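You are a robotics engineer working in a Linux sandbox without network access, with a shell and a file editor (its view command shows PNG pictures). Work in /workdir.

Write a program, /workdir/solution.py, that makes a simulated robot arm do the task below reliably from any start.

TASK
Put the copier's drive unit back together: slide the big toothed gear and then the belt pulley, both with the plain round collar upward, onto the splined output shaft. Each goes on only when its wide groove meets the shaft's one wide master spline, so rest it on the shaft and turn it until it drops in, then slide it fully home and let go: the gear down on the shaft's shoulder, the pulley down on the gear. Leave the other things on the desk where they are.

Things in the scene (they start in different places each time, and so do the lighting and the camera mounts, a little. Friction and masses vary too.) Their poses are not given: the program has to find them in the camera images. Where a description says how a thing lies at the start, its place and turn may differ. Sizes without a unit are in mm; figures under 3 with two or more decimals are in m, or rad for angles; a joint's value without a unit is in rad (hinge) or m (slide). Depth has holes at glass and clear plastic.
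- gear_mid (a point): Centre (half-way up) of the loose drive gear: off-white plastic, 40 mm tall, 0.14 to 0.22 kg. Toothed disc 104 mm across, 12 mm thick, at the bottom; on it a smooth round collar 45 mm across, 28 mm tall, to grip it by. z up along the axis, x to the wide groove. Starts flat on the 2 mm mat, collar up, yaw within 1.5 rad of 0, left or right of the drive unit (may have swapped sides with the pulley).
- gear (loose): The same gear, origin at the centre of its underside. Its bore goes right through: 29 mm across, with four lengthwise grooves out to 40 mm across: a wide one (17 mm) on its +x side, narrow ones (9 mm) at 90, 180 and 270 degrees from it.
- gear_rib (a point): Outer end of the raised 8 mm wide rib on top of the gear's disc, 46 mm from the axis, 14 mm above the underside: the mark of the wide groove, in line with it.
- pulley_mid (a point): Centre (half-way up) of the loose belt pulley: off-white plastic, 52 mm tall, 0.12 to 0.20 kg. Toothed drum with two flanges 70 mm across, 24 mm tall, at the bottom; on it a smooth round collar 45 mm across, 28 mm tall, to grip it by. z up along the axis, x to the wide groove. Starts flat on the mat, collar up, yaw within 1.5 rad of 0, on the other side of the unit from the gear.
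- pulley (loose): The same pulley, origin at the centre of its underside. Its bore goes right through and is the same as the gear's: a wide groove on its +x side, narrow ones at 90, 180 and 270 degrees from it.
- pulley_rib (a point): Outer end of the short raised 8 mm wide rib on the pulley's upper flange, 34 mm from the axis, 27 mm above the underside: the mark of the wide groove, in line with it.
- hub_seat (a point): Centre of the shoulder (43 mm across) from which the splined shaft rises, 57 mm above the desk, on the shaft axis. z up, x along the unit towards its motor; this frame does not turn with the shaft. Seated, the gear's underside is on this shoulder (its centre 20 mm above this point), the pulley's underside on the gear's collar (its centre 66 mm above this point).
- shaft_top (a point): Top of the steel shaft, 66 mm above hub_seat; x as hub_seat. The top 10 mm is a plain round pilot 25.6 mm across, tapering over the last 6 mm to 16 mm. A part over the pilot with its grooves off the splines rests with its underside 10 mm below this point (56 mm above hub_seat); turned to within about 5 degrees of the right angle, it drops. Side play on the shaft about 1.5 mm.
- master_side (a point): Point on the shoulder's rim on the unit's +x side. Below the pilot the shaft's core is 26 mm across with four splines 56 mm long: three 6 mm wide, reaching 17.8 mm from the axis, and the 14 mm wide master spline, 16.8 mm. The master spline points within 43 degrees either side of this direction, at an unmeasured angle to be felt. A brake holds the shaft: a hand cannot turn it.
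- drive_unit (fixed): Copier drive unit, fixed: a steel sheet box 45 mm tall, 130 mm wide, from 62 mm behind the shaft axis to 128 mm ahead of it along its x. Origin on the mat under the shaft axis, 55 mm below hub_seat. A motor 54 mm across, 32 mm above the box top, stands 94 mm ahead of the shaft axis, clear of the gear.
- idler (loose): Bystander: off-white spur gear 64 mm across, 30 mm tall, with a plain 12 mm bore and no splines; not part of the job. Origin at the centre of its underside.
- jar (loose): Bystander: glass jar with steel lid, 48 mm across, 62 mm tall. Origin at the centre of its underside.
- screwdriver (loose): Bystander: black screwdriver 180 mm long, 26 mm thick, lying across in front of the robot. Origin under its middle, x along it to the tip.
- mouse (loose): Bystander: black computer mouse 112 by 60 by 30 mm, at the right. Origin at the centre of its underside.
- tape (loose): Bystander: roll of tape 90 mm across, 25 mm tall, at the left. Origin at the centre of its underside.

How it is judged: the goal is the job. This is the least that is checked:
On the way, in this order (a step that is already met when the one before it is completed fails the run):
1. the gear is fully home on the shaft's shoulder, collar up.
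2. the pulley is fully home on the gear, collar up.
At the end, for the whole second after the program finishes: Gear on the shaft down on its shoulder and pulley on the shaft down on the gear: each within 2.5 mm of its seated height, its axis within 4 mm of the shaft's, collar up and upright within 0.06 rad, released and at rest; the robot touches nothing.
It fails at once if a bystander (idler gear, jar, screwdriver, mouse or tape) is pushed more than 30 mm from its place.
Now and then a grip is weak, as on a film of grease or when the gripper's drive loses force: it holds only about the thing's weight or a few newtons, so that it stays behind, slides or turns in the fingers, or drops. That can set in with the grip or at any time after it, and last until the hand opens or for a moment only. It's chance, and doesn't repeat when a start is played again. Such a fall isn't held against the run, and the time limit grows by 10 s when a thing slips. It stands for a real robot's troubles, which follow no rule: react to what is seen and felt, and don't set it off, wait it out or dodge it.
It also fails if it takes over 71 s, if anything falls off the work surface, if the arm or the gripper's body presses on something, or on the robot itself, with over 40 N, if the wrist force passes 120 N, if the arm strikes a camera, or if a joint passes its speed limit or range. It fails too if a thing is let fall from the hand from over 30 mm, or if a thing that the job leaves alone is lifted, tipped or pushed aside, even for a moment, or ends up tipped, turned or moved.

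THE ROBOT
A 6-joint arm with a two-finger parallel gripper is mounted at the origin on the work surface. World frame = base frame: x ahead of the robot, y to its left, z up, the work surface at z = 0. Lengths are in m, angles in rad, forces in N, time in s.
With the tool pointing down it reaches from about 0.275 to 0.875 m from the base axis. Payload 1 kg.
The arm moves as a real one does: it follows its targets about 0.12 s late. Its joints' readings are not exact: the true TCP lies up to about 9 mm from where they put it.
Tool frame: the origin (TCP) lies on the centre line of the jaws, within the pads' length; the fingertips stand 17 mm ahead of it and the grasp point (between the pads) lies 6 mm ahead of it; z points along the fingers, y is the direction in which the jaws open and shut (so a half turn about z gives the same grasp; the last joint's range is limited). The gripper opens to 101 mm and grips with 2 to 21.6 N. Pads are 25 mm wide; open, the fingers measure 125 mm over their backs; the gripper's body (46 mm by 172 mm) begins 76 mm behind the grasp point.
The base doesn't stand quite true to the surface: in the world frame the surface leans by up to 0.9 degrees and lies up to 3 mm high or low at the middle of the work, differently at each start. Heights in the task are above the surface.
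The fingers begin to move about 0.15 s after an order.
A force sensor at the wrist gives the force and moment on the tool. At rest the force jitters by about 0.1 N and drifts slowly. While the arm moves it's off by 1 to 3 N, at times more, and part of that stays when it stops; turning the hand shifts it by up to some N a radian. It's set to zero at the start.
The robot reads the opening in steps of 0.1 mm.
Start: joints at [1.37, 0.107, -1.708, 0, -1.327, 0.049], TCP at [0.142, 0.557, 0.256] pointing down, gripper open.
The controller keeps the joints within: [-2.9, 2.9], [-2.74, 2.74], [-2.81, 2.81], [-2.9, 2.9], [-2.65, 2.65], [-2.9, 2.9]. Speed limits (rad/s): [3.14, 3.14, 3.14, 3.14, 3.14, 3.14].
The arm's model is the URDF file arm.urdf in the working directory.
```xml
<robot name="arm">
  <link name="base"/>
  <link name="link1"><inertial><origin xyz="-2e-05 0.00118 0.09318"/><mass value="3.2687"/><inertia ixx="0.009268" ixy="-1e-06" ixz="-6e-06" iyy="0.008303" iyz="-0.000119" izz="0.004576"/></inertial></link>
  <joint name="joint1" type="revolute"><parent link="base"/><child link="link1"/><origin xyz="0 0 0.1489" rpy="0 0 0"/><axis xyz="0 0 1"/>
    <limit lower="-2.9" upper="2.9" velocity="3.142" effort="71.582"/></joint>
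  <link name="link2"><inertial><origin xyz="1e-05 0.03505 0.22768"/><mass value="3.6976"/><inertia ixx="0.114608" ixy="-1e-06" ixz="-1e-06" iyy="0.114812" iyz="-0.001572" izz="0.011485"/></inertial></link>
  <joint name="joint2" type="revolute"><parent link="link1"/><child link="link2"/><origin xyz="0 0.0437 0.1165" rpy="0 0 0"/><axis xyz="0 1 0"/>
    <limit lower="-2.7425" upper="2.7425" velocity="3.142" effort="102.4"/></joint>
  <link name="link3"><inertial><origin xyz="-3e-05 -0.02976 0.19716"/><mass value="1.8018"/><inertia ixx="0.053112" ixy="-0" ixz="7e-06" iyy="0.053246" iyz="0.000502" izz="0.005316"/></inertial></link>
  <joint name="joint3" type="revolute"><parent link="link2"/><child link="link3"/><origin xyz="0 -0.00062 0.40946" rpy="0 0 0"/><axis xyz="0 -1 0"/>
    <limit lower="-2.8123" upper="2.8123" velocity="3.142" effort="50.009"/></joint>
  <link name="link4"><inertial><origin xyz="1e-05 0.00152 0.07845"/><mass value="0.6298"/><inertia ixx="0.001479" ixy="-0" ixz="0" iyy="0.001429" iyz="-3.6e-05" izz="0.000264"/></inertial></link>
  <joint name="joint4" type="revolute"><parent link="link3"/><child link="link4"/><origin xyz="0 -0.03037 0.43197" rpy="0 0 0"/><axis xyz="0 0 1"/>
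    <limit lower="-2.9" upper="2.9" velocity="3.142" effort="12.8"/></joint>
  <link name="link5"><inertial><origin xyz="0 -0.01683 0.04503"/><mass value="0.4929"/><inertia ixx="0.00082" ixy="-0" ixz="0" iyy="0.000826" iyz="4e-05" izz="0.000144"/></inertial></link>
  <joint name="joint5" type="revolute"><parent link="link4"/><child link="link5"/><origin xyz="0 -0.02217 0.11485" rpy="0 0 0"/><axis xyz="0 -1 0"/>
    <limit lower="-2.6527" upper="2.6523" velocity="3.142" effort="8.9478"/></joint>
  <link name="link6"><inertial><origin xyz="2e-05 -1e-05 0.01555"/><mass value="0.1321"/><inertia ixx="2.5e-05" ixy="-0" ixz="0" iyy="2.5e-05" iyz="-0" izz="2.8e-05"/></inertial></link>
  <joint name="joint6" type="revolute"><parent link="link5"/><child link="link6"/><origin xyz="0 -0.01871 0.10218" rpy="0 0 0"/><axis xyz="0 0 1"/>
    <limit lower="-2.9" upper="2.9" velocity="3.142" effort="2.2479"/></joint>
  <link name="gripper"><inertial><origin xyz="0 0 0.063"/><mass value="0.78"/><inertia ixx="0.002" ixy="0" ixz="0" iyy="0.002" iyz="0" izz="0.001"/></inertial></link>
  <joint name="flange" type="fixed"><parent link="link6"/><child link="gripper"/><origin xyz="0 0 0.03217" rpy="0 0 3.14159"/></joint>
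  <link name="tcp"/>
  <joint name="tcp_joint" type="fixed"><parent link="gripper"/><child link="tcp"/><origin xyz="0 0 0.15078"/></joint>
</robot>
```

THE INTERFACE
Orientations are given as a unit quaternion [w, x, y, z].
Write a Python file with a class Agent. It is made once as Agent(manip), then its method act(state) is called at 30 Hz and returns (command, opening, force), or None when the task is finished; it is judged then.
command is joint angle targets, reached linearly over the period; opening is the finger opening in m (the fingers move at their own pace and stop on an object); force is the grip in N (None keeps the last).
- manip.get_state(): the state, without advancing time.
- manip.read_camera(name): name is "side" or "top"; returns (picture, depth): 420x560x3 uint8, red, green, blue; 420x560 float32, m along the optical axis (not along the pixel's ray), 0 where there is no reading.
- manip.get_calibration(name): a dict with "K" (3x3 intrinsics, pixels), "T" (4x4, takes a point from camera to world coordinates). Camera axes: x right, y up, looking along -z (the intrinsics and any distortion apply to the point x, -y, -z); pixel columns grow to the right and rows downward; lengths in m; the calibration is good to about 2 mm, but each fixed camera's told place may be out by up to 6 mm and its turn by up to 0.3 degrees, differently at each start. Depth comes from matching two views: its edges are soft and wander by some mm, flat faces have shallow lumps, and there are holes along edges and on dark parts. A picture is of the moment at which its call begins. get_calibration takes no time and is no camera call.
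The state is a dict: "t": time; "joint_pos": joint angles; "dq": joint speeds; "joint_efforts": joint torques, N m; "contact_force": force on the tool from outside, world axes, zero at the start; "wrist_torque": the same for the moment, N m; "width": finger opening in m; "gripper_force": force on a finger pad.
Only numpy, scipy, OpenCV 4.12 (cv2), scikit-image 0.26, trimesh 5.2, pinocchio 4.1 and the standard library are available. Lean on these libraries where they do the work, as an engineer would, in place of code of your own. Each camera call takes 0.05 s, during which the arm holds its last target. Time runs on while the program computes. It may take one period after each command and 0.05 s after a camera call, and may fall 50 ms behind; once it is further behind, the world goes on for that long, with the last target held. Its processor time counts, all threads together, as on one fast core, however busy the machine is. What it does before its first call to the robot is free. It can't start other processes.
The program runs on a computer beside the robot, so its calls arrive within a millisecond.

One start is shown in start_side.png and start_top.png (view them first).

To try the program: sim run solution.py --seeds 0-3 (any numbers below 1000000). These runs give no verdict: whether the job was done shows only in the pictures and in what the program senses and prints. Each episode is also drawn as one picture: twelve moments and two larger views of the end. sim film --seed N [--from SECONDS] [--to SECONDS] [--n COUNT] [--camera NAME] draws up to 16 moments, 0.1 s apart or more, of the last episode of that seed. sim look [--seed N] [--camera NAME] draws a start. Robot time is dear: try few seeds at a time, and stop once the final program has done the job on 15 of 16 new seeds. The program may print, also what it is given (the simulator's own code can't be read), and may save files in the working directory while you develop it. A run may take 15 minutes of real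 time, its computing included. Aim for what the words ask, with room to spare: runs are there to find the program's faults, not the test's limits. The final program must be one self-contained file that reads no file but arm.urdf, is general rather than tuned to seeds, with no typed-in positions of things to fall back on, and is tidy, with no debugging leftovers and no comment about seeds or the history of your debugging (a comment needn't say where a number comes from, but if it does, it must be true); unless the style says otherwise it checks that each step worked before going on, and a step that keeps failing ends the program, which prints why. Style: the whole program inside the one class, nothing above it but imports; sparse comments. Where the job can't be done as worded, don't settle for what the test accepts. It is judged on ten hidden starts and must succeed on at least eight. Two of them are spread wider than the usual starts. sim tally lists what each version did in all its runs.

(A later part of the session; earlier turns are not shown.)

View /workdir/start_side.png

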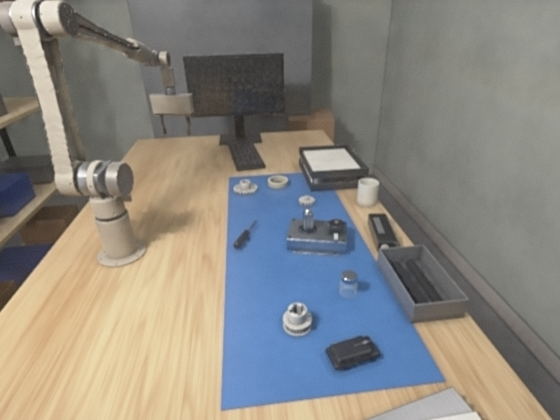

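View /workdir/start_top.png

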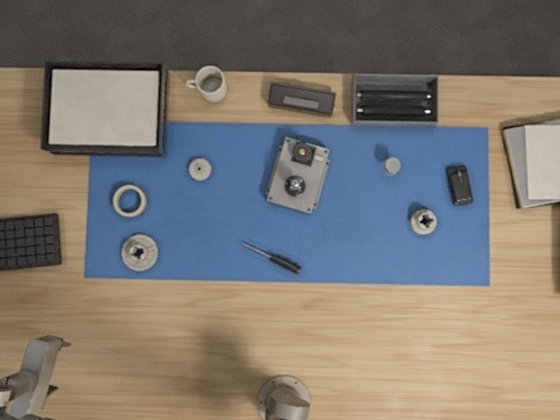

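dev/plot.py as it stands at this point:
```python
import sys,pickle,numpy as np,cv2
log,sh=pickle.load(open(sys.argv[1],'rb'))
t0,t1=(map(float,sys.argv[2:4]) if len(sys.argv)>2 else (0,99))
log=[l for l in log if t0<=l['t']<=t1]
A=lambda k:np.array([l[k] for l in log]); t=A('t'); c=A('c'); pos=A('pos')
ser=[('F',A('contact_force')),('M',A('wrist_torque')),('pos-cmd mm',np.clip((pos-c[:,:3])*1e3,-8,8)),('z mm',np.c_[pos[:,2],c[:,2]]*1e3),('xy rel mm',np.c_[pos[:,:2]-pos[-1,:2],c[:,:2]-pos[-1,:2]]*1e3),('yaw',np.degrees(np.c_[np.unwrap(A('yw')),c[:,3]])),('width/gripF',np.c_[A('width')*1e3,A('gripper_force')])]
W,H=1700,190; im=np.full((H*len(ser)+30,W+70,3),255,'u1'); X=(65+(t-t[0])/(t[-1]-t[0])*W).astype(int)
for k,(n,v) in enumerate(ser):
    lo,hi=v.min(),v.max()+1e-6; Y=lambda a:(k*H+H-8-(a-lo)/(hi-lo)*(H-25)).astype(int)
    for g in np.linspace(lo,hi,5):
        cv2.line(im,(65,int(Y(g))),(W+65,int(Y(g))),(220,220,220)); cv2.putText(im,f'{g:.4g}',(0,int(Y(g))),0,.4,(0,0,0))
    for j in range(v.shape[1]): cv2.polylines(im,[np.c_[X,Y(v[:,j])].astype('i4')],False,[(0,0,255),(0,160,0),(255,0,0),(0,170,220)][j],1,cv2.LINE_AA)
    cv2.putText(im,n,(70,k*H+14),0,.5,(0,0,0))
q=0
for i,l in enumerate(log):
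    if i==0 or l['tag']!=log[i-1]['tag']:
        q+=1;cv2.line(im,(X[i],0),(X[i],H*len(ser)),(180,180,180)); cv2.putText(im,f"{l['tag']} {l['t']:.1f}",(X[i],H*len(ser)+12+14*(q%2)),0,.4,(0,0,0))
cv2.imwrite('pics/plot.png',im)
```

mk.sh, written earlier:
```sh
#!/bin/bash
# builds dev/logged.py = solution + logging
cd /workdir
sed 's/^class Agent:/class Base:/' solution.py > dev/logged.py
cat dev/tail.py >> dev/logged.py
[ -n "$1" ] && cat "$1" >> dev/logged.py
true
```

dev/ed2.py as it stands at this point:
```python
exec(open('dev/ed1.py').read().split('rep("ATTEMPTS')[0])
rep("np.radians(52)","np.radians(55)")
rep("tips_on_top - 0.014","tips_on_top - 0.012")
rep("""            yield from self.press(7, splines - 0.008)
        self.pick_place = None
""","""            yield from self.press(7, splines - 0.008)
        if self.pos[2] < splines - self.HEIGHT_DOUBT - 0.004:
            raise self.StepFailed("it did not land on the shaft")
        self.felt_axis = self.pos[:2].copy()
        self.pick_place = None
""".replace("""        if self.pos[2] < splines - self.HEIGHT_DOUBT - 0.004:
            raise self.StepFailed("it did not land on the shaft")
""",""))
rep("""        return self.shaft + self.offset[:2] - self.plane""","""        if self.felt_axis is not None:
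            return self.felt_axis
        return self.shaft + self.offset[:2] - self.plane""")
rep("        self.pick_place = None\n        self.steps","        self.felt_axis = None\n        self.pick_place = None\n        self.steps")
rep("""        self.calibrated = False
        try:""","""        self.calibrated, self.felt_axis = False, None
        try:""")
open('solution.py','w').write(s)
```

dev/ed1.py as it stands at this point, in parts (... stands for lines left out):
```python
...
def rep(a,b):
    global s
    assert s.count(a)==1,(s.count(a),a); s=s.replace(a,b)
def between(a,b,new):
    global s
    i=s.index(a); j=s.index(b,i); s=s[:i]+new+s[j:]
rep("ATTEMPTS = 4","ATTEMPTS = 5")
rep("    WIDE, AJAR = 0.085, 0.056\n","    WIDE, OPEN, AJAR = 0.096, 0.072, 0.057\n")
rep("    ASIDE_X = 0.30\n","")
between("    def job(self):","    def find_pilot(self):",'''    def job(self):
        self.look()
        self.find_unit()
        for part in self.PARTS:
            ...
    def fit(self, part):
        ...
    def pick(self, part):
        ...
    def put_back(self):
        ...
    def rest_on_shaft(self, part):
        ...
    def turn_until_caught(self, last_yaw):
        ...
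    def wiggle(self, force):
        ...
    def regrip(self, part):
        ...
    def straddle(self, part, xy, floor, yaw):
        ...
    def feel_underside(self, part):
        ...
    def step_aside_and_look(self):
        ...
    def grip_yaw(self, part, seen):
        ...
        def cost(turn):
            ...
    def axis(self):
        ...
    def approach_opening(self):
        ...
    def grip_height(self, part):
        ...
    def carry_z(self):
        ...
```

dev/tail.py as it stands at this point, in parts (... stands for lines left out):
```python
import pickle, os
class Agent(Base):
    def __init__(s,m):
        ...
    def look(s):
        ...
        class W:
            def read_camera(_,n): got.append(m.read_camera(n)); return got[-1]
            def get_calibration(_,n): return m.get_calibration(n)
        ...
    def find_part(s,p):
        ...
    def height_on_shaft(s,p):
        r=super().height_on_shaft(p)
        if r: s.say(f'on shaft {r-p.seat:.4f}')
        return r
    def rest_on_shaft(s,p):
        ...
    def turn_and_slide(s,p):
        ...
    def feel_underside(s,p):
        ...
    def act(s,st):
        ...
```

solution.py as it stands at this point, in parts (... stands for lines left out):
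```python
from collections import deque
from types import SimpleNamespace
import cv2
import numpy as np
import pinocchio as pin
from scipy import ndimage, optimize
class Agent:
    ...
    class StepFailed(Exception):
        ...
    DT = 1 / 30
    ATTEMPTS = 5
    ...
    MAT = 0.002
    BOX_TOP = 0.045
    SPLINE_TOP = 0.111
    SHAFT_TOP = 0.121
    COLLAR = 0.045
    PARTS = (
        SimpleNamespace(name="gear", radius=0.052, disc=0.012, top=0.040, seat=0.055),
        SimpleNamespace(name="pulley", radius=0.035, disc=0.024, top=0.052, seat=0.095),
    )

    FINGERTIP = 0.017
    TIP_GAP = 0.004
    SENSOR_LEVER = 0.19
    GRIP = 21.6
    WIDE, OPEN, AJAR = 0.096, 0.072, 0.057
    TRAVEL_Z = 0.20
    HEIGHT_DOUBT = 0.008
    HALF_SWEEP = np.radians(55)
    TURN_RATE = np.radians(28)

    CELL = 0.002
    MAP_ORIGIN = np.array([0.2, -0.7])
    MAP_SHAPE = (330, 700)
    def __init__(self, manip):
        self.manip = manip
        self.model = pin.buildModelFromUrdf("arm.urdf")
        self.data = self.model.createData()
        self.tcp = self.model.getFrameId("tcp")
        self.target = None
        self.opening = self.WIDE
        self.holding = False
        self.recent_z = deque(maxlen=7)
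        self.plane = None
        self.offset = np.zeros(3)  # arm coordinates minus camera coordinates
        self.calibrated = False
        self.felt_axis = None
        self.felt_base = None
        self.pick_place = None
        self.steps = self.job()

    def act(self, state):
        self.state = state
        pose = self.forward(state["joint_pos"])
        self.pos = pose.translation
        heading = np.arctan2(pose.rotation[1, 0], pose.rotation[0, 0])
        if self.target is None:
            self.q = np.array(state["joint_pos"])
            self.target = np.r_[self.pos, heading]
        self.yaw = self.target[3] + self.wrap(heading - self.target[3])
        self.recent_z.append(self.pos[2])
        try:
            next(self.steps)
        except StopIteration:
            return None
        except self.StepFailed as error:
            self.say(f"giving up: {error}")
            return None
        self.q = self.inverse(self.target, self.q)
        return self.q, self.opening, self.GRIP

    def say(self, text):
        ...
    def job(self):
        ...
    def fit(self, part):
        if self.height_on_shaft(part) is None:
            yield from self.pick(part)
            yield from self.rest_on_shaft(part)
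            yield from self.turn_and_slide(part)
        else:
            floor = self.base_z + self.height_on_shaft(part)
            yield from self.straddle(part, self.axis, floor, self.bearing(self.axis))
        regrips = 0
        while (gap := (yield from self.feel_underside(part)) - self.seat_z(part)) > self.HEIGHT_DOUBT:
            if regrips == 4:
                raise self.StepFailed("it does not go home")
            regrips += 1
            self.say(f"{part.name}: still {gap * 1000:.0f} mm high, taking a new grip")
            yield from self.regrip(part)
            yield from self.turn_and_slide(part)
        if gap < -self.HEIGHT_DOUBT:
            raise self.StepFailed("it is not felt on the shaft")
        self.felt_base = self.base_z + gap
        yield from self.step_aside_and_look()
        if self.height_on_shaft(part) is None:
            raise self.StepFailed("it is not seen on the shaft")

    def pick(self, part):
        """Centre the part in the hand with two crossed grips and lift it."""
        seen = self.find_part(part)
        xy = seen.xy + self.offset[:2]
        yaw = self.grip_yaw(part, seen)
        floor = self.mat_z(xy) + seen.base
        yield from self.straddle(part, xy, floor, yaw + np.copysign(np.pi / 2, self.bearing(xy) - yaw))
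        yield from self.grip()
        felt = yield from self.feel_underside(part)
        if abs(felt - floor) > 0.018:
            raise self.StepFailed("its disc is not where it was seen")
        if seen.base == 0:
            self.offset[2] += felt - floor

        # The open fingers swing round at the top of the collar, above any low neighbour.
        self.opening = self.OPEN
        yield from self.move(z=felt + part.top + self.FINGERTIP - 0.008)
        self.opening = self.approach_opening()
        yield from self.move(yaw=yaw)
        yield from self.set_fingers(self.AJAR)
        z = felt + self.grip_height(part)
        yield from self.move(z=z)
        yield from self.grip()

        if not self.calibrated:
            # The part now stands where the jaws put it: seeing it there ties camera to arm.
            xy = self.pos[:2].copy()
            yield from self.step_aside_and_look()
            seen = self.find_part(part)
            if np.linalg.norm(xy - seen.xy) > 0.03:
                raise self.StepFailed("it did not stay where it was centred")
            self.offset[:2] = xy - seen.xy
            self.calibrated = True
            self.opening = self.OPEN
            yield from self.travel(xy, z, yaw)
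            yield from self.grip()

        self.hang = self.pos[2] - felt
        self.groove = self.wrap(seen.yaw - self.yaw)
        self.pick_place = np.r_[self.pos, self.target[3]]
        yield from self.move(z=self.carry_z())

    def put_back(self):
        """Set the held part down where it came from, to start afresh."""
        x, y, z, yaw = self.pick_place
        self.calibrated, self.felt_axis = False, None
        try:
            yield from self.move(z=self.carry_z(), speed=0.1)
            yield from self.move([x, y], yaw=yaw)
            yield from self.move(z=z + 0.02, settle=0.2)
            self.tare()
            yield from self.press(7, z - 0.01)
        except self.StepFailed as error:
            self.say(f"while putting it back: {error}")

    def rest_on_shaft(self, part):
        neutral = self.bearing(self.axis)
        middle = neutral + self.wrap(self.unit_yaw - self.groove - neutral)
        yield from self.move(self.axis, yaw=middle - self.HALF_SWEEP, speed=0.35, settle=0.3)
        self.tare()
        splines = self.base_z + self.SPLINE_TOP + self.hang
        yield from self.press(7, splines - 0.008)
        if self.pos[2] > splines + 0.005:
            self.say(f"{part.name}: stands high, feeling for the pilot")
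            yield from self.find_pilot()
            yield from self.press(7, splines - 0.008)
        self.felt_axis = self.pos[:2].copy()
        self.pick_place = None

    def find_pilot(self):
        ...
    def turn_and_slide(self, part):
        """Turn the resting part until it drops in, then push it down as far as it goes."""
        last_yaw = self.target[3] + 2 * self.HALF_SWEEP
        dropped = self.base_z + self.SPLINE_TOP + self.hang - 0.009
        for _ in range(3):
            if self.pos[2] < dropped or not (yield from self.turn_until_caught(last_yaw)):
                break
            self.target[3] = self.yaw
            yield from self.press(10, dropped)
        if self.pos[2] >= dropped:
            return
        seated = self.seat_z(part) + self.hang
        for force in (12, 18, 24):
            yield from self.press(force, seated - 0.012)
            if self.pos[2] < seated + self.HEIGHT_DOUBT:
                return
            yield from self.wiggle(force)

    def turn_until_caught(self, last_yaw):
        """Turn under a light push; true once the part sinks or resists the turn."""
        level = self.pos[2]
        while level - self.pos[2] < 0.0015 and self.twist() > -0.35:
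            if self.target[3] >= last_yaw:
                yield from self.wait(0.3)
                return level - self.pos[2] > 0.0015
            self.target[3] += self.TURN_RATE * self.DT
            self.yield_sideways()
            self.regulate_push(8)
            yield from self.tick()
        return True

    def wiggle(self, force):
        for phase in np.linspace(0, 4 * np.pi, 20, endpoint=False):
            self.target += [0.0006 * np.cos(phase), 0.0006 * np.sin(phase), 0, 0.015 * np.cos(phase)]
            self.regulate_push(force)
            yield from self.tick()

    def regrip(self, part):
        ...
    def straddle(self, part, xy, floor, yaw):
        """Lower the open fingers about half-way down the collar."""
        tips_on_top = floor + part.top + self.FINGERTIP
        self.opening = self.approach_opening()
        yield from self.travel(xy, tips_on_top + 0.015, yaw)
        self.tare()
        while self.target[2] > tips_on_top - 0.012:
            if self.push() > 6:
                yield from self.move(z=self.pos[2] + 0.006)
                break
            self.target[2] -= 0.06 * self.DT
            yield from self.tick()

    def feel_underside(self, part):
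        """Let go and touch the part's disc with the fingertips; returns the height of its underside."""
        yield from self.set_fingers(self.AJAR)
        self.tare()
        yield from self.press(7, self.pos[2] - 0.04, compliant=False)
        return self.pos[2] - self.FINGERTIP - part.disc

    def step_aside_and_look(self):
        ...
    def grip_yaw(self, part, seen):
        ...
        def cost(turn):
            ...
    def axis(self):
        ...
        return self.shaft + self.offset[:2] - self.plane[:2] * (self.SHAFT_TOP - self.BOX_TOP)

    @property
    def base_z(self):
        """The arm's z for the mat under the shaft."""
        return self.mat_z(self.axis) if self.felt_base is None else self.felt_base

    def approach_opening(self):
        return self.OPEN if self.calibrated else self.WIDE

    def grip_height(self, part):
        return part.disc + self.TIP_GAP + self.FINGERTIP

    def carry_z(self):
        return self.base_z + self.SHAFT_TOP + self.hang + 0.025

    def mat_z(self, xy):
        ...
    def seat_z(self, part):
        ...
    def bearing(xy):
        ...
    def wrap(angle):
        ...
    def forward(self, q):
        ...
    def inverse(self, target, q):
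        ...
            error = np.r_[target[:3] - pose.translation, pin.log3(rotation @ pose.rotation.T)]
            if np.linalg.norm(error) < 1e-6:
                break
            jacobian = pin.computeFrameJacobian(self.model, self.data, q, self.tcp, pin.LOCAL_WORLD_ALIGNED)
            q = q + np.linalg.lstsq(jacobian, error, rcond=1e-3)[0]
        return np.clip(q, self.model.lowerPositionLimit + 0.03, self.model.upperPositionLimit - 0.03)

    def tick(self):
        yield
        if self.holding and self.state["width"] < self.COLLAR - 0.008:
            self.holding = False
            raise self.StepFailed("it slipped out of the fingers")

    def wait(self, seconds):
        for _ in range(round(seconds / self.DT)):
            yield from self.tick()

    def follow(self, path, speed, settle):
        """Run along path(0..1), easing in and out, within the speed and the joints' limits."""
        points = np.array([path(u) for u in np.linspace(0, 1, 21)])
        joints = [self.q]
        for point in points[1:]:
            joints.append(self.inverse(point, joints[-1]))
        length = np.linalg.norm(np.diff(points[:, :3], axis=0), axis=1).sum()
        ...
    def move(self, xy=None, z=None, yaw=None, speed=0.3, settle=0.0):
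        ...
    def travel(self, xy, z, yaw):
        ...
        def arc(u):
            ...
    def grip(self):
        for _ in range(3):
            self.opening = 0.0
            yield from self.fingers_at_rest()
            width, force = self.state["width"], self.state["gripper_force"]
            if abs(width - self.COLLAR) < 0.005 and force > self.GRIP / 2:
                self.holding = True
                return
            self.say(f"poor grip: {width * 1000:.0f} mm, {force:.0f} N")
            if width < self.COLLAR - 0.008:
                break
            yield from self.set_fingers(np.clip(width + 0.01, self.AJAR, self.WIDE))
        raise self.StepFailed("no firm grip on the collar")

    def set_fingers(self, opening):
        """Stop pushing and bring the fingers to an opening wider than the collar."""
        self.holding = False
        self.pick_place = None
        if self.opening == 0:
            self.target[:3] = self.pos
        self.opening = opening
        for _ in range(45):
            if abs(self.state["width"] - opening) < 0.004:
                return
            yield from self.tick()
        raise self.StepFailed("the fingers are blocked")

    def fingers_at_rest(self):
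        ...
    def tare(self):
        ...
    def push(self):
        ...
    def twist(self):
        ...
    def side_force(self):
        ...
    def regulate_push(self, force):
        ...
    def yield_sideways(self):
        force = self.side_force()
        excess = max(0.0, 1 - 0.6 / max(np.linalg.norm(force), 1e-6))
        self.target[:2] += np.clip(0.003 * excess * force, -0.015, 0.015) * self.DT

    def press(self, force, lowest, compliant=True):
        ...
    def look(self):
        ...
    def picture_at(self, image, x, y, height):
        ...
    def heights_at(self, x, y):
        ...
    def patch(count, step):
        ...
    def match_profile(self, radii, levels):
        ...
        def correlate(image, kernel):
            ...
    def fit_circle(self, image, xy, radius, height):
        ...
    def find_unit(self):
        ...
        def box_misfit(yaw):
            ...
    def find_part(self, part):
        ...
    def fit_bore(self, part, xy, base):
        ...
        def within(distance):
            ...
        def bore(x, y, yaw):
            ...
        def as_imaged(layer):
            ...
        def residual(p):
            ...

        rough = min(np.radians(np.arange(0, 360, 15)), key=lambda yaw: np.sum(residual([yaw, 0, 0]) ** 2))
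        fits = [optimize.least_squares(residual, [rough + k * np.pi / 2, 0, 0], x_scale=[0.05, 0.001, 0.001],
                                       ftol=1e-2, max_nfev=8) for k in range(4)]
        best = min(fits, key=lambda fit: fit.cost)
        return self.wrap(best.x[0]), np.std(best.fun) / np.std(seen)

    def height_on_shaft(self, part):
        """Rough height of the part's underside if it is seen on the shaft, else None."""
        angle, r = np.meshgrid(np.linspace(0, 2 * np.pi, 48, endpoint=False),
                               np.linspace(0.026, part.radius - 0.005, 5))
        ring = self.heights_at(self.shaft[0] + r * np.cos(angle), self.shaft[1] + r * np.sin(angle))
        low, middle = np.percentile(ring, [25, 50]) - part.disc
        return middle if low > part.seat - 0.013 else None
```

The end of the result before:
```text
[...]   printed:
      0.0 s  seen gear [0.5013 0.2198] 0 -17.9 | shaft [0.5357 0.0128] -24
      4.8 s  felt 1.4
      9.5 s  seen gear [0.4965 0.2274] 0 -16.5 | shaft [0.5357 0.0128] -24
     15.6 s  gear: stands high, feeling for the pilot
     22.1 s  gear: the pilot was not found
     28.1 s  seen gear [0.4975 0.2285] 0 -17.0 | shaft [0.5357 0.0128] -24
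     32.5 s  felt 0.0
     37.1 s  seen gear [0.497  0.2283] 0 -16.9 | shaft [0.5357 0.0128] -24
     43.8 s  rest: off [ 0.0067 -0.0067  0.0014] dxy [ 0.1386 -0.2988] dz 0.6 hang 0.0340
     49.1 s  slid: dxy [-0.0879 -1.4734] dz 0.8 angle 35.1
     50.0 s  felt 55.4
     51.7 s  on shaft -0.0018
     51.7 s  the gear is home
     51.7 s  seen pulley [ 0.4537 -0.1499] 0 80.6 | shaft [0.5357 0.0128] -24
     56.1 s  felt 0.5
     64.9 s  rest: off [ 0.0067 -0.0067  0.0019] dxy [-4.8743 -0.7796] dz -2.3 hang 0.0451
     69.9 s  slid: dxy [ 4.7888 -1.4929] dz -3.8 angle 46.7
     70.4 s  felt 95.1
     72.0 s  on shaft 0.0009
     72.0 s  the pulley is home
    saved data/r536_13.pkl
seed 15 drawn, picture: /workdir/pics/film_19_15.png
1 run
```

```bash
cd /workdir; python3 dev/plot.py data/r601_-75.pkl 14.5 32; sim film --seed 13 --from 15.3 --to 30.5 --n 16 --camera side
```

View /workdir/pics/plot.png

```text
picture: /workdir/pics/part_1_13.png
```

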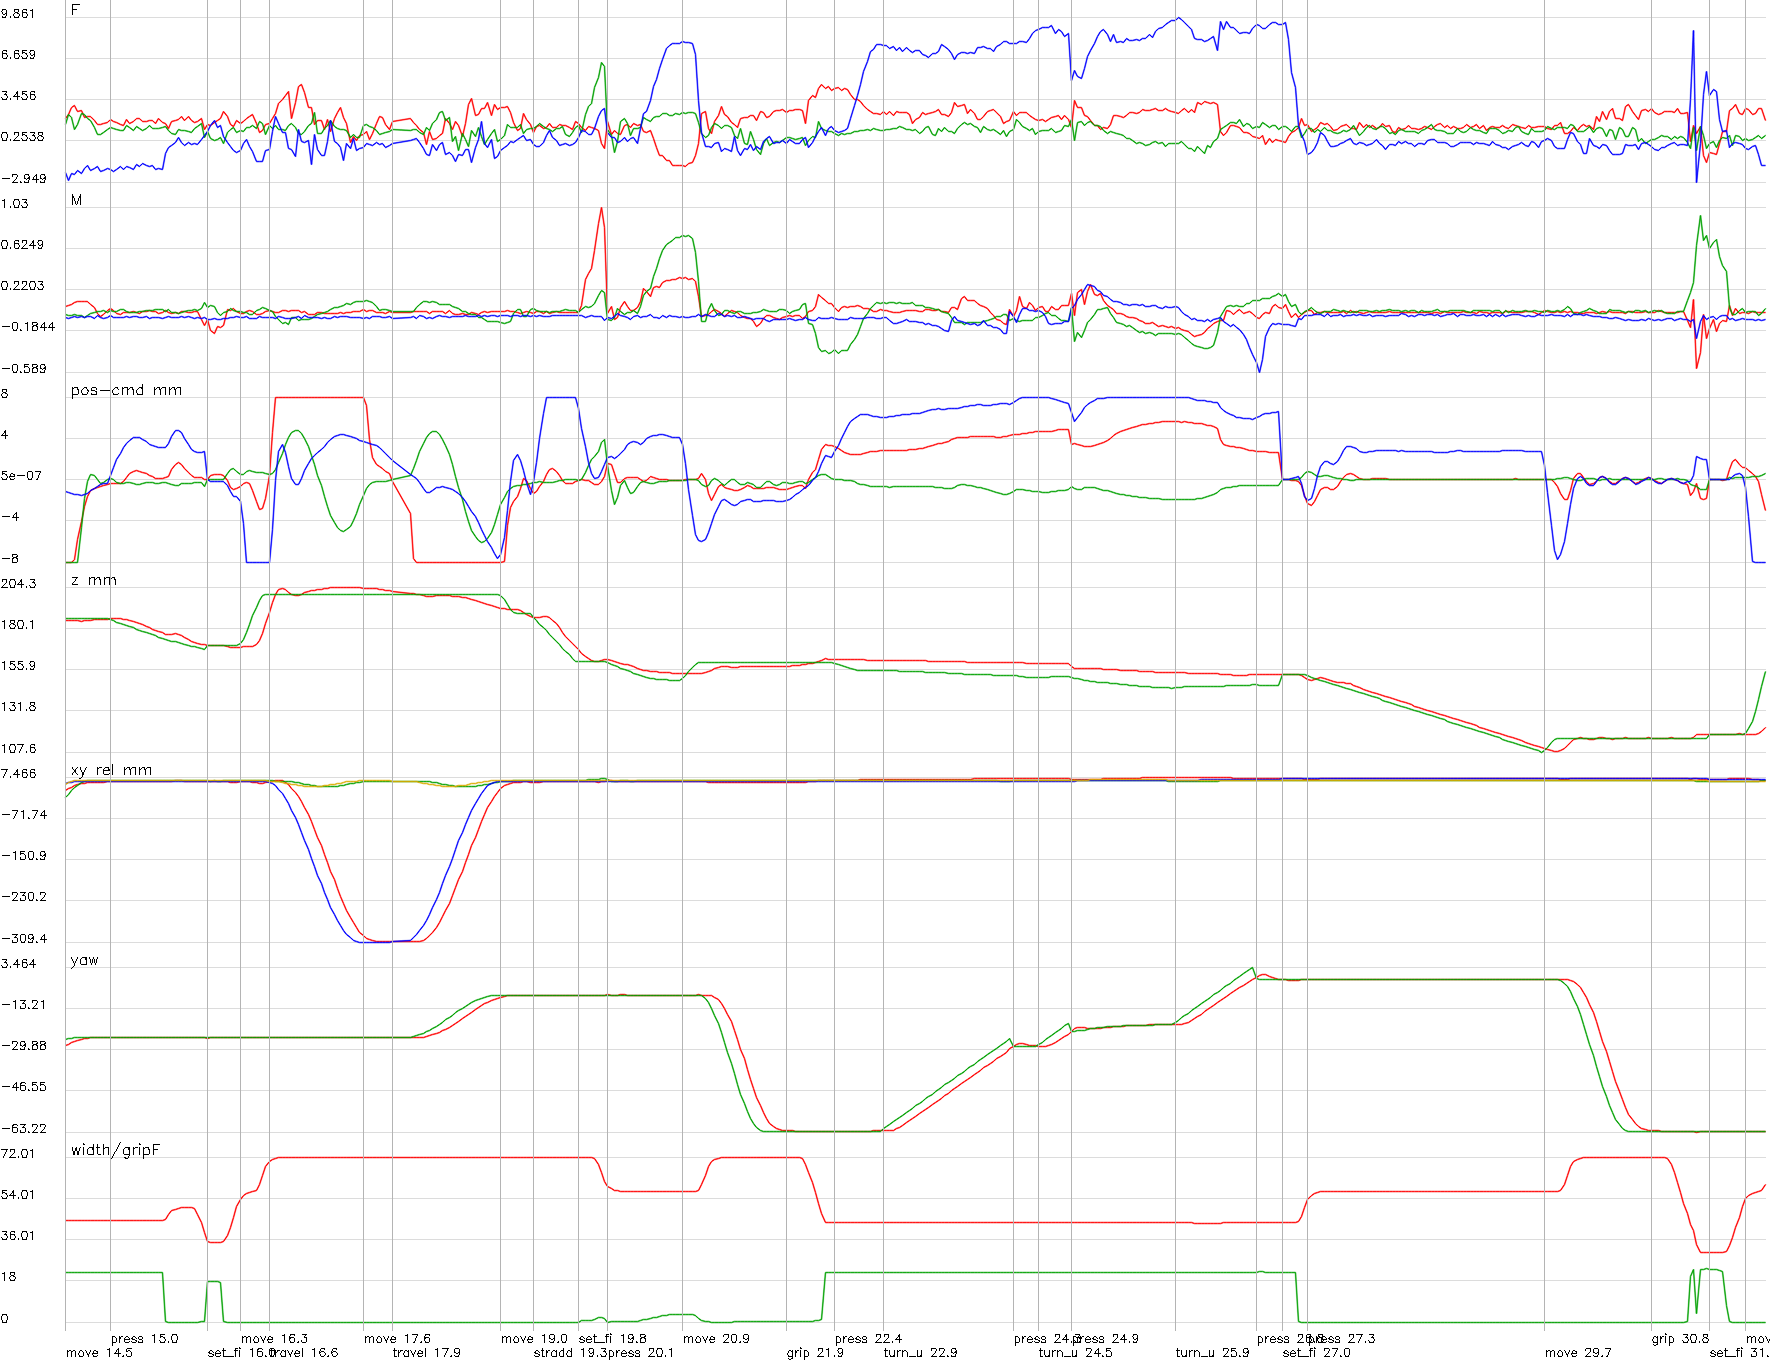

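```bash
cd /workdir; cat > dev/ed4.py <<'E'
exec(open('dev/ed1.py').read().split('rep("ATTEMPTS')[0])
rep("    GRIP = 21.6\n","    FIRM, LOOSE = 21.6, 3.0\n")
rep("return self.q, self.opening, self.GRIP","return self.q, self.opening, self.grip_force")
rep("self.GRIP / 2","self.FIRM / 2")
rep("        self.holding = False\n        self.recent_z","        self.grip_force = self.FIRM\n        self.holding = False\n        self.recent_z")
between("        for _ in range(3):\n            if self.pos[2] < dropped","    def turn_until_caught",'''        for _ in range(6):
            if self.pos[2] < dropped or not (yield from self.turn_until_caught(last_yaw)):
                break
            self.target[3] = self.yaw
            yield from self.press(10, dropped)
            if self.pos[2] >= dropped:
                yield from self.straighten(dropped)
        if self.pos[2] >= dropped:
            return
        seated = self.seat_z(part) + self.hang
        for force in (12, 18, 24):
            yield from self.press(force, seated - 0.012)
            if self.pos[2] < seated + self.HEIGHT_DOUBT:
                return
            yield from self.straighten(seated)

''')
between("    def wiggle(","    def feel_underside",'''    def straighten(self, lowest):
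        """Rock and press with a loose grip, so that a cocked part can square itself in the fingers."""
        self.grip_force = self.LOOSE
        try:
            for phase in np.linspace(0, 4 * np.pi, 20, endpoint=False):
                self.target += [0.0006 * np.cos(phase), 0.0006 * np.sin(phase), 0, 0.015 * np.cos(phase)]
                self.regulate_push(12)
                yield from self.tick()
            yield from self.press(12, lowest)
        finally:
            self.grip_force = self.FIRM

    def regrip(self, part):
        """With the fingertips on a part that rests on the shaft, unwind the wrist and grip it again."""
        self.opening = self.OPEN
        yield from self.move(self.pos[:2], self.pos[2] + self.TIP_GAP + 0.001)
        yield from self.move(yaw=self.bearing(self.axis) - self.HALF_SWEEP, settle=0.2)
        self.tare()
        yield from self.grip()
        self.hang = part.disc + self.FINGERTIP + self.TIP_GAP / 2
        yield from self.straighten(self.base_z + self.SPLINE_TOP + self.hang - 0.009)

    def straddle(self, part, xy, floor, yaw, opening):
        """Lower the open fingers about half-way down the collar."""
        tips_on_top = floor + part.top + self.FINGERTIP
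        self.opening = opening
        yield from self.travel(xy, tips_on_top + 0.015, yaw)
        self.tare()
        while self.target[2] > tips_on_top - 0.012:
            if self.push() > 6:
                yield from self.move(z=self.pos[2] + 0.006)
                break
            self.target[2] -= 0.06 * self.DT
            yield from self.tick()

''')
rep("self.press(7, self.pos[2] - 0.04, compliant=False)\n","""self.press(7, self.pos[2] - 0.075, compliant=False)
        if self.push() < 3:
            raise self.StepFailed("nothing under the fingertips")
""")
rep("""        if self.height_on_shaft(part) is None:
            yield from self.pick(part)""","""        height = self.height_on_shaft(part)
        if height is None:
            yield from self.pick(part)""")
rep("""            floor = self.base_z + self.height_on_shaft(part)
            yield from self.straddle(part, self.axis, floor, self.bearing(self.axis))
""","""            yield from self.straddle(part, self.axis, self.base_z + height, self.bearing(self.axis), self.WIDE)
""")
rep("""        yield from self.straddle(part, xy, floor, yaw + np.copysign(np.pi / 2, self.bearing(xy) - yaw))
""","""        crossed = yaw + np.copysign(np.pi / 2, self.bearing(xy) - yaw)
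        opening = self.OPEN if self.calibrated else self.WIDE
        yield from self.straddle(part, xy, floor, crossed, opening)
""")
rep("        self.opening = self.approach_opening()\n        yield from self.move(yaw","        self.opening = opening\n        yield from self.move(yaw")
rep("""    def approach_opening(self):
        return self.OPEN if self.calibrated else self.WIDE

""","")
rep("    TRAVEL_Z = 0.20\n","    TRAVEL_Z = 0.215\n")
open('solution.py','w').write(s)
E
python3 dev/ed4.py; dev/mk.sh dev/inj3.py; sim run dev/logged.py --seeds 13,16
```

```text
seed 13: ran (61.63 s, 0.46 s of it while the program computed)
  peaks (forces smoothed over 0.04 s; joint_speed as a share of its limit): {'wrist_N': 12.33, 'joint_speed': 0.7}
  printed:
      0.0 s  seen gear [ 0.4963 -0.2945] 0 -90.6 | shaft [ 0.6007 -0.0746] -14
      5.7 s  felt 4.0
     10.4 s  seen gear [ 0.502  -0.2873] 0 -88.7 | shaft [ 0.6007 -0.0746] -14
     15.5 s  INJECT drop
     16.1 s  gear: it slipped out of the fingers
     18.1 s  on shaft 0.0556
     21.6 s  gear: the fingers are blocked
     23.2 s  seen gear [ 0.6454 -0.2574] 0 -128.3 | shaft [ 0.6007 -0.0746] -14
     27.6 s  felt -0.2
     34.1 s  rest: off [-0.0051 -0.0076  0.0037] dxy [ 2.1455 -0.5017] dz -0.0 hang 0.0330
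     37.9 s  slid: dxy [ 1.3425 -0.4497] dz -0.1 angle -7.7
     38.6 s  felt 54.9
     40.5 s  on shaft -0.0047
     40.5 s  the gear is home
     40.5 s  seen pulley [0.481  0.2564] 0 47.2 | shaft [ 0.6007 -0.0746] -14
     44.8 s  felt -0.1
     51.9 s  pulley: stands high, feeling for the pilot
     53.8 s  rest: off [-0.0051 -0.0076  0.0036] dxy [1.735  1.4506] dz 12.1 hang 0.0454
     57.4 s  slid: dxy [-0.4517 -1.8193] dz 1.1 angle -8.7
     58.3 s  felt 95.1
     60.1 s  on shaft -0.0028
     60.1 s  the pulley is home
    saved data/r601_-75.pkl
seed 16: ran (40.56 s, 1.49 s of it while the program computed)
  peaks (forces smoothed over 0.04 s; joint_speed as a share of its limit): {'wrist_N': 19.78, 'joint_speed': 0.72}
  printed:
      0.0 s  seen gear [ 0.4878 -0.2601] 0 73.0 | shaft [0.5393 0.0265] -7
      5.5 s  felt 5.6
     10.1 s  seen gear [ 0.4831 -0.2604] 0 74.0 | shaft [0.5393 0.0265] -7
     16.2 s  INJECT drop
     17.0 s  gear: stands high, feeling for the pilot
     17.9 s  rest: off [0.0055 0.     0.0056] dxy [ 1.9445 -3.0077] dz 20.8 hang 0.0340
     30.8 s  slid: dxy [ 55.1068 -37.7881] dz 26.3 angle 10.2
     33.0 s  felt 60.1
     34.8 s  gear: it is not seen on the shaft
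     35.4 s  gear: it is not seen standing collar up anywhere
     36.3 s  gear: it is not seen standing collar up anywhere
     37.3 s  gear: it is not seen standing collar up anywhere
     38.2 s  gear: it is not seen standing collar up anywhere
     39.0 s  giving up: the gear is not on after 5 attempts
    saved data/r539_26.pkl
seed 13 drawn, picture: /workdir/pics/film_21_13.png
seed 16 drawn, picture: /workdir/pics/film_21_16.png
2 run
```

```bash
cd /workdir; python3 dev/plot.py data/r539_26.pkl 15 34; sim film --seed 16 --from 16.1 --to 17.6 --n 8 --camera side;  sim film --seed 13 --from 15.5 --to 23 --n 16 --camera side; python3 -c "
import pickle,cv2,numpy as np
r=[]
for f in ('r601_-75','r539_26'):
    log,sh=pickle.load(open(f'data/{f}.pkl','rb'))
    k=list(sh)[2]; r.append(cv2.resize(sh[k]['top'][0][0][120:260,200:400,::-1],None,fx=4,fy=4,interpolation=2))
cv2.imwrite('pics/a.png',np.hstack(r))"
```

View /workdir/pics/plot.png

View /workdir/pics/a.png

View /workdir/pics/film_21_16.png

```text
picture: /workdir/pics/part_2_16.png
picture: /workdir/pics/part_3_13.png
```

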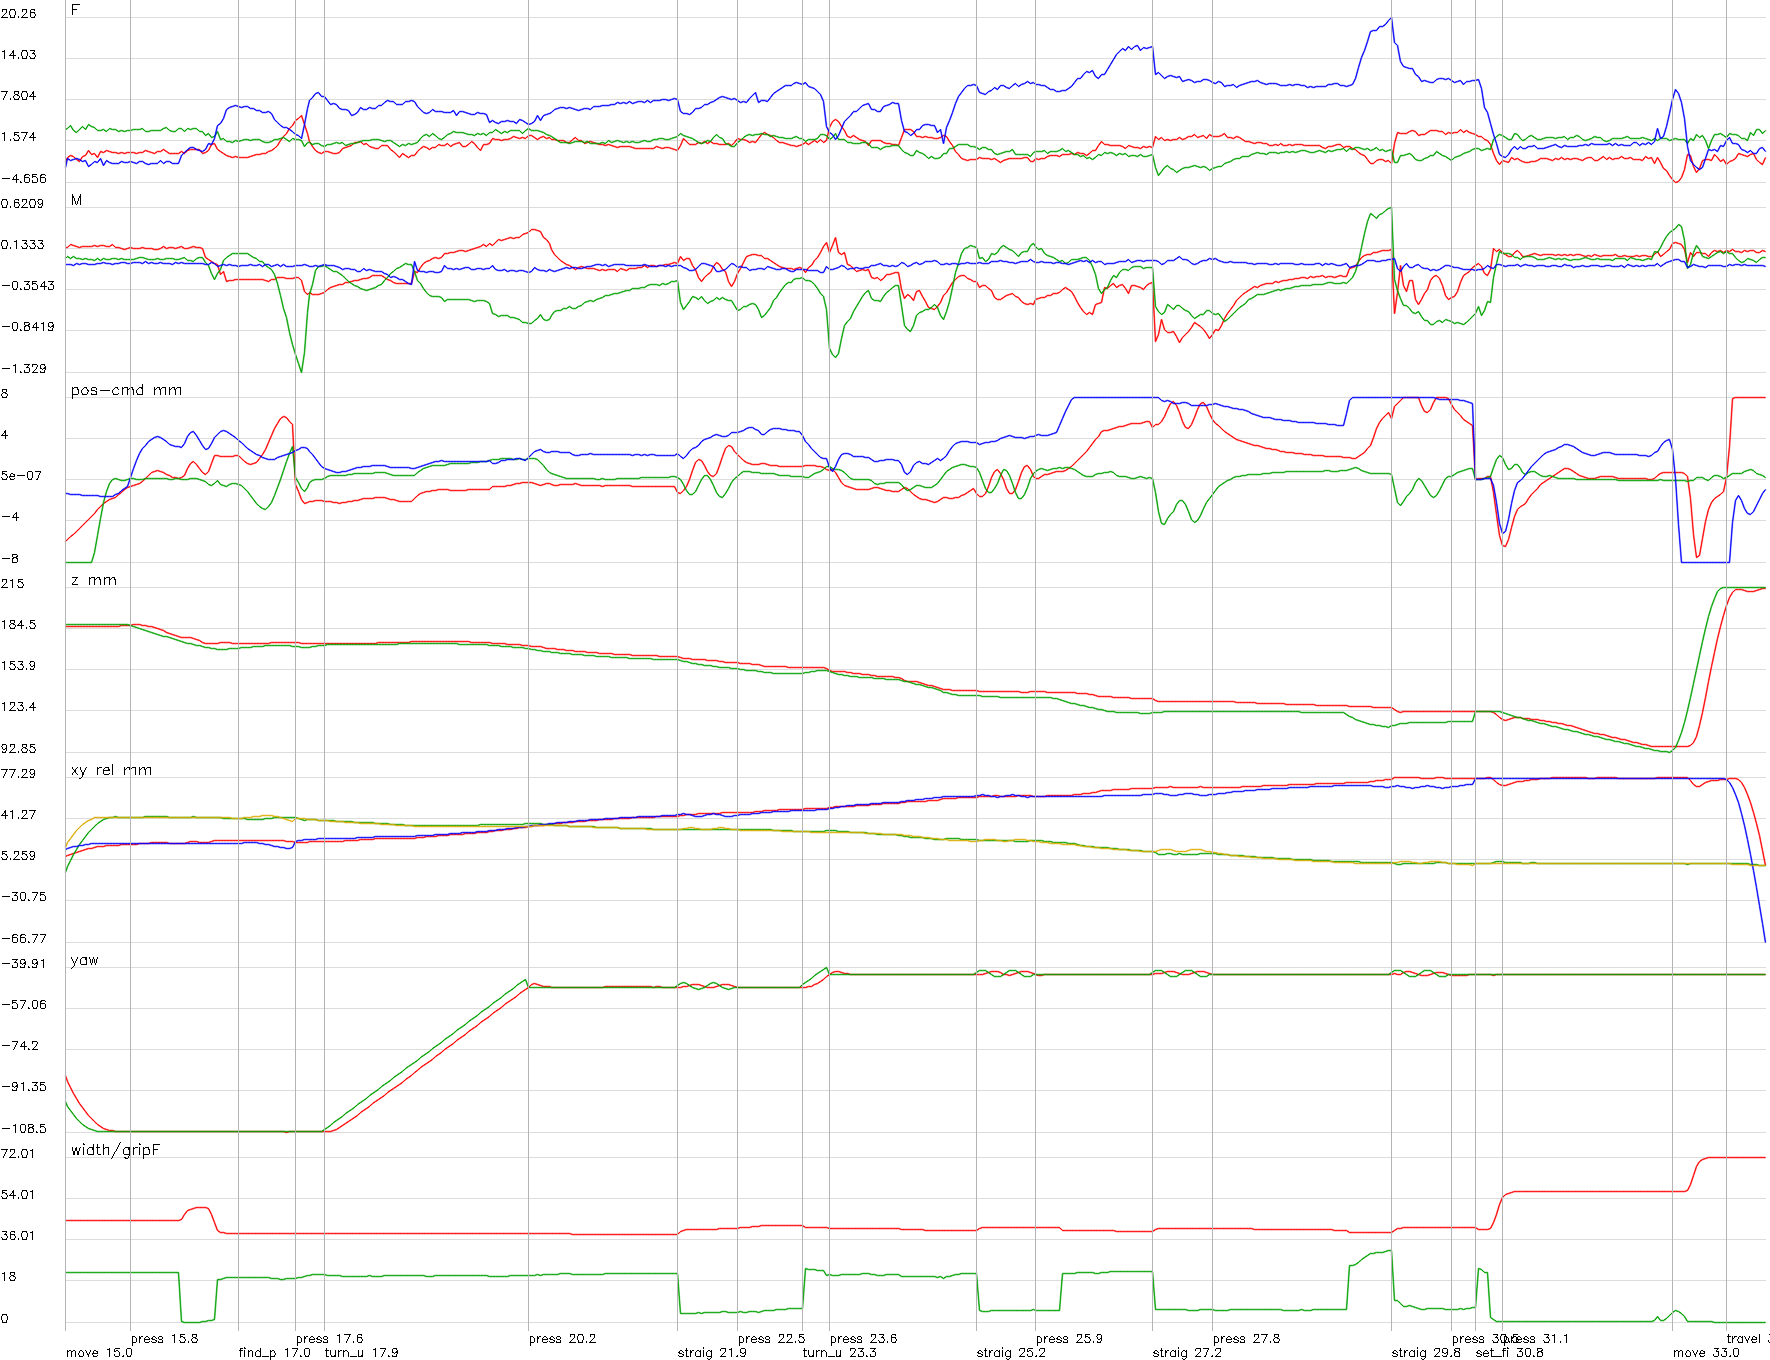

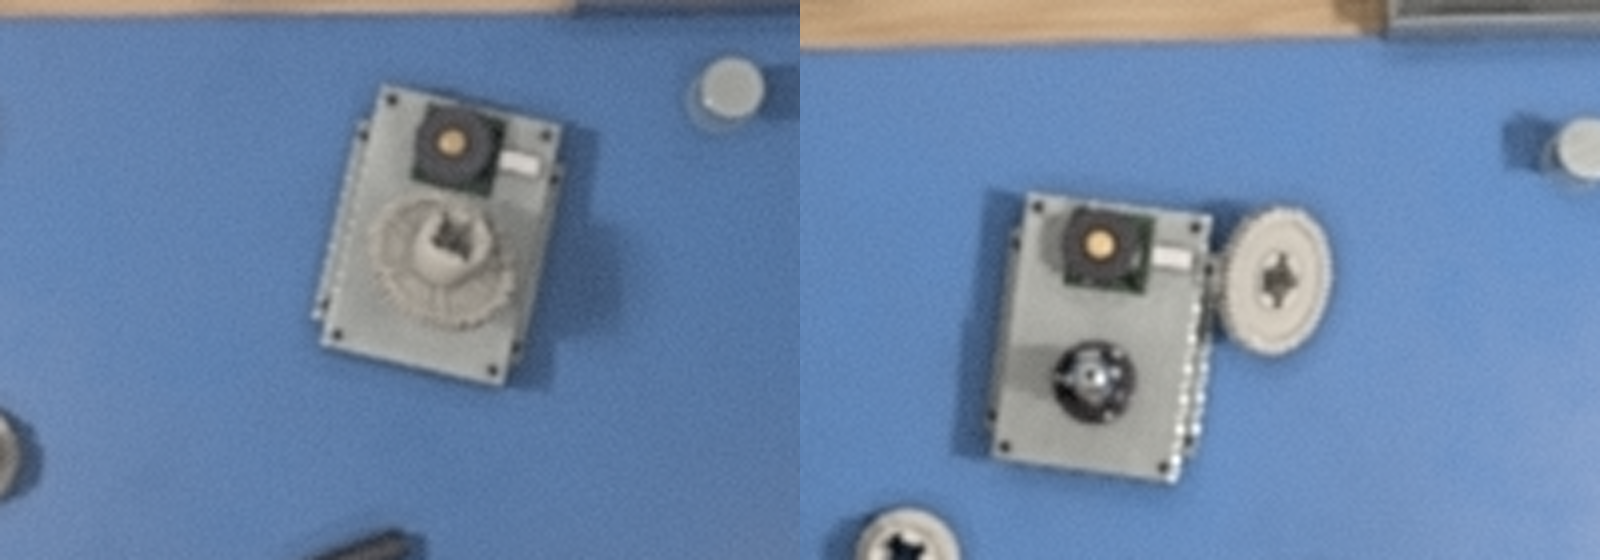

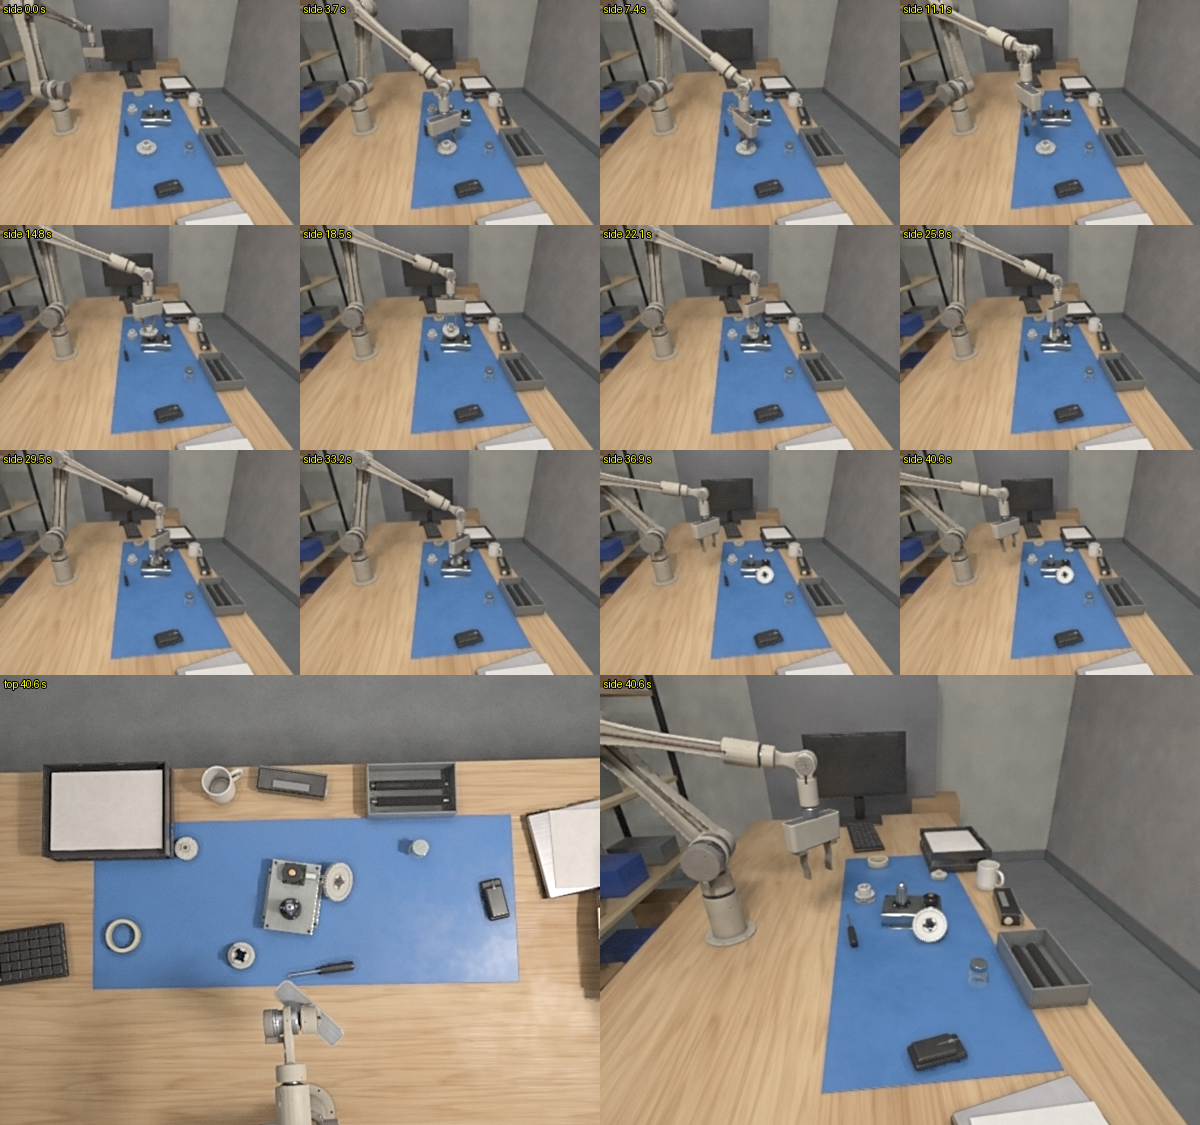

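```bash
cd /workdir; cat > dev/ed5.py <<'E'
exec(open('dev/ed1.py').read().split('rep("ATTEMPTS')[0])
between("    def tick(self):","    def wait(",'''    def tick(self):
        """Let one period pass, watching that a held part is still squarely in the fingers."""
        yield
        if self.holding and self.state["width"] < self.held_width - 0.002:
            self.holding = False
            self.target[2] = max(self.target[2], self.pos[2])
            yield from self.fingers_at_rest()
            self.held_width = self.state["width"]
            self.holding = self.held_width > self.COLLAR - 0.008
            raise self.StepFailed("it slipped to the fingertips" if self.holding else "it slipped out of the fingers")

''')
rep("                self.holding = True\n","                self.holding, self.held_width = True, width\n")
rep("        self.felt_axis = self.pos[:2].copy()\n        self.pick_place = None\n","        self.felt_axis = self.pos[:2].copy()\n")
rep("        self.holding = False\n        self.pick_place = None\n","        self.holding = False\n")
rep('''        force = self.side_force()
''','''        if np.linalg.norm(self.pos[:2] - self.axis) > 0.024:
            raise self.StepFailed("it wanders off the shaft")
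        force = self.side_force()
''')
rep("self.press(7, z - 0.01)","self.press(7, z - 0.01, compliant=False)")
between("        height = self.height_on_shaft(part)","        regrips = 0",'''        seen = self.see_on_shaft(part)
        if seen is None:
            yield from self.pick(part)
            yield from self.rest_on_shaft(part)
            yield from self.turn_and_slide(part)
        else:
            yield from self.set_upright(part, seen)
''')
rep("        if self.height_on_shaft(part) is None:","        if self.see_on_shaft(part) is None:")
rep("    def regrip(self, part):",'''    def set_upright(self, part, seen):
        """Grip a part that was left on the shaft; jaws that close along its lean stand it up."""
        neutral = self.bearing(self.axis)
        yaw = neutral + self.wrap(2 * (seen.uphill + np.pi / 2 - neutral)) / 2
        yield from self.straddle(part, self.axis, self.base_z + seen.height - 0.006, yaw, self.OPEN + 0.012)
        yield from self.grip()

    def regrip(self, part):''')
between("    def height_on_shaft(","        angle, r = np.meshgrid",'''    def see_on_shaft(self, part):
        """Rough underside height and uphill direction of the part if it is on the shaft, else None."""
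''')
rep("        return middle if low > part.seat - 0.013 else None\n","""        if low < part.seat - 0.013:
            return None
        return SimpleNamespace(height=middle, uphill=np.angle(np.sum(ring * np.exp(1j * angle))))
""")
open('solution.py','w').write(s)
t=open('dev/tail.py').read().replace('height_on_shaft','see_on_shaft').replace("{r-p.seat:.4f}","{r.height-p.seat:.4f} up {np.degrees(r.uphill):.0f}")
open('dev/tail.py','w').write(t)
E
python3 dev/ed5.py
cat > dev/inj5.py <<'E'
L=Agent
class Agent(L):
    # each part let go once just above the shaft
    until=-1; arm=None; did=()
    def rest_on_shaft(s,p):
        s.arm=p.name if p.name not in s.did else None
        yield from super().rest_on_shaft(p)
    def act(s,st):
        r=super().act(st)
        if r is None: return r
        if s.arm and np.linalg.norm(s.pos[:2]-s.axis)<0.003 and s.pos[2]<s.carry_z()-0.005:
            s.did+=(s.arm,); s.arm=None; s.until=st['t']+0.3; s.say('INJECT drop')
        return (r[0],0.05,r[2]) if st['t']<s.until else r
E
dev/mk.sh dev/inj5.py; sim run dev/logged.py --seeds 13,16
```

```text
seed 13: stopped at 71.00 s: out of time (71.0 s, 0.25 s of it while the program computed)
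  peaks (forces smoothed over 0.04 s; joint_speed as a share of its limit): {'wrist_N': 13.11, 'joint_speed': 0.7}
  printed:
      0.0 s  seen gear [ 0.4963 -0.2945] 0 -90.6 | shaft [ 0.6007 -0.0746] -14
      5.7 s  felt 3.9
     10.4 s  seen gear [ 0.502  -0.2874] 0 -89.2 | shaft [ 0.6007 -0.0746] -14
     15.4 s  INJECT drop
     16.5 s  gear: it slipped out of the fingers
     18.7 s  on shaft 0.0522 up 8
     22.0 s  felt 110.5
     22.0 s  gear: still 56 mm high, taking a new grip
     32.5 s  slid: dxy [3.4481 1.1213] dz 52.5 angle -88.4
     33.1 s  felt 109.4
     33.1 s  gear: still 54 mm high, taking a new grip
     43.5 s  slid: dxy [3.4253 0.697 ] dz 52.6 angle -89.0
     44.1 s  felt 109.7
     44.1 s  gear: still 55 mm high, taking a new grip
     54.6 s  slid: dxy [3.6732 0.1936] dz 52.8 angle -88.5
     55.2 s  felt 110.0
     55.2 s  gear: still 55 mm high, taking a new grip
     65.6 s  slid: dxy [ 4.1961 -0.6851] dz 53.1 angle -88.2
     66.2 s  felt 110.4
     66.2 s  gear: it does not go home
     68.0 s  on shaft 0.0497 up -51
seed 16: ran (43.37 s, 0.32 s of it while the program computed)
  peaks (forces smoothed over 0.04 s; joint_speed as a share of its limit): {'wrist_N': 9.8, 'joint_speed': 0.72}
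  printed:
      0.0 s  seen gear [ 0.4878 -0.2601] 0 73.0 | shaft [0.5393 0.0265] -7
      5.5 s  felt 5.6
     10.1 s  seen gear [ 0.4832 -0.2603] 0 74.1 | shaft [0.5393 0.0265] -7
     16.1 s  INJECT drop
     17.1 s  gear: it slipped out of the fingers
     19.1 s  on shaft 0.0563 up -21
     22.7 s  poor grip: 80 mm, 21 N
     23.3 s  poor grip: 80 mm, 21 N
     23.9 s  poor grip: 80 mm, 21 N
     24.1 s  gear: no firm grip on the collar
     25.8 s  on shaft 0.0570 up -17
     28.0 s  poor grip: 80 mm, 20 N
     28.6 s  poor grip: 80 mm, 20 N
     29.2 s  poor grip: 80 mm, 20 N
     29.5 s  gear: no firm grip on the collar
     31.1 s  on shaft 0.0564 up -20
     33.4 s  poor grip: 80 mm, 21 N
     34.1 s  poor grip: 69 mm, 20 N
     34.7 s  poor grip: 69 mm, 20 N
     35.0 s  gear: no firm grip on the collar
     36.5 s  on shaft 0.0497 up -64
     38.8 s  poor grip: 75 mm, 21 N
     39.4 s  poor grip: 77 mm, 20 N
     40.0 s  poor grip: 78 mm, 19 N
     40.3 s  gear: no firm grip on the collar
     41.9 s  giving up: the gear is not on after 5 attempts
    saved data/r539_26.pkl
seed 13 drawn, picture: /workdir/pics/film_23_13.png
seed 16 drawn, picture: /workdir/pics/film_23_16.png
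2 run
```

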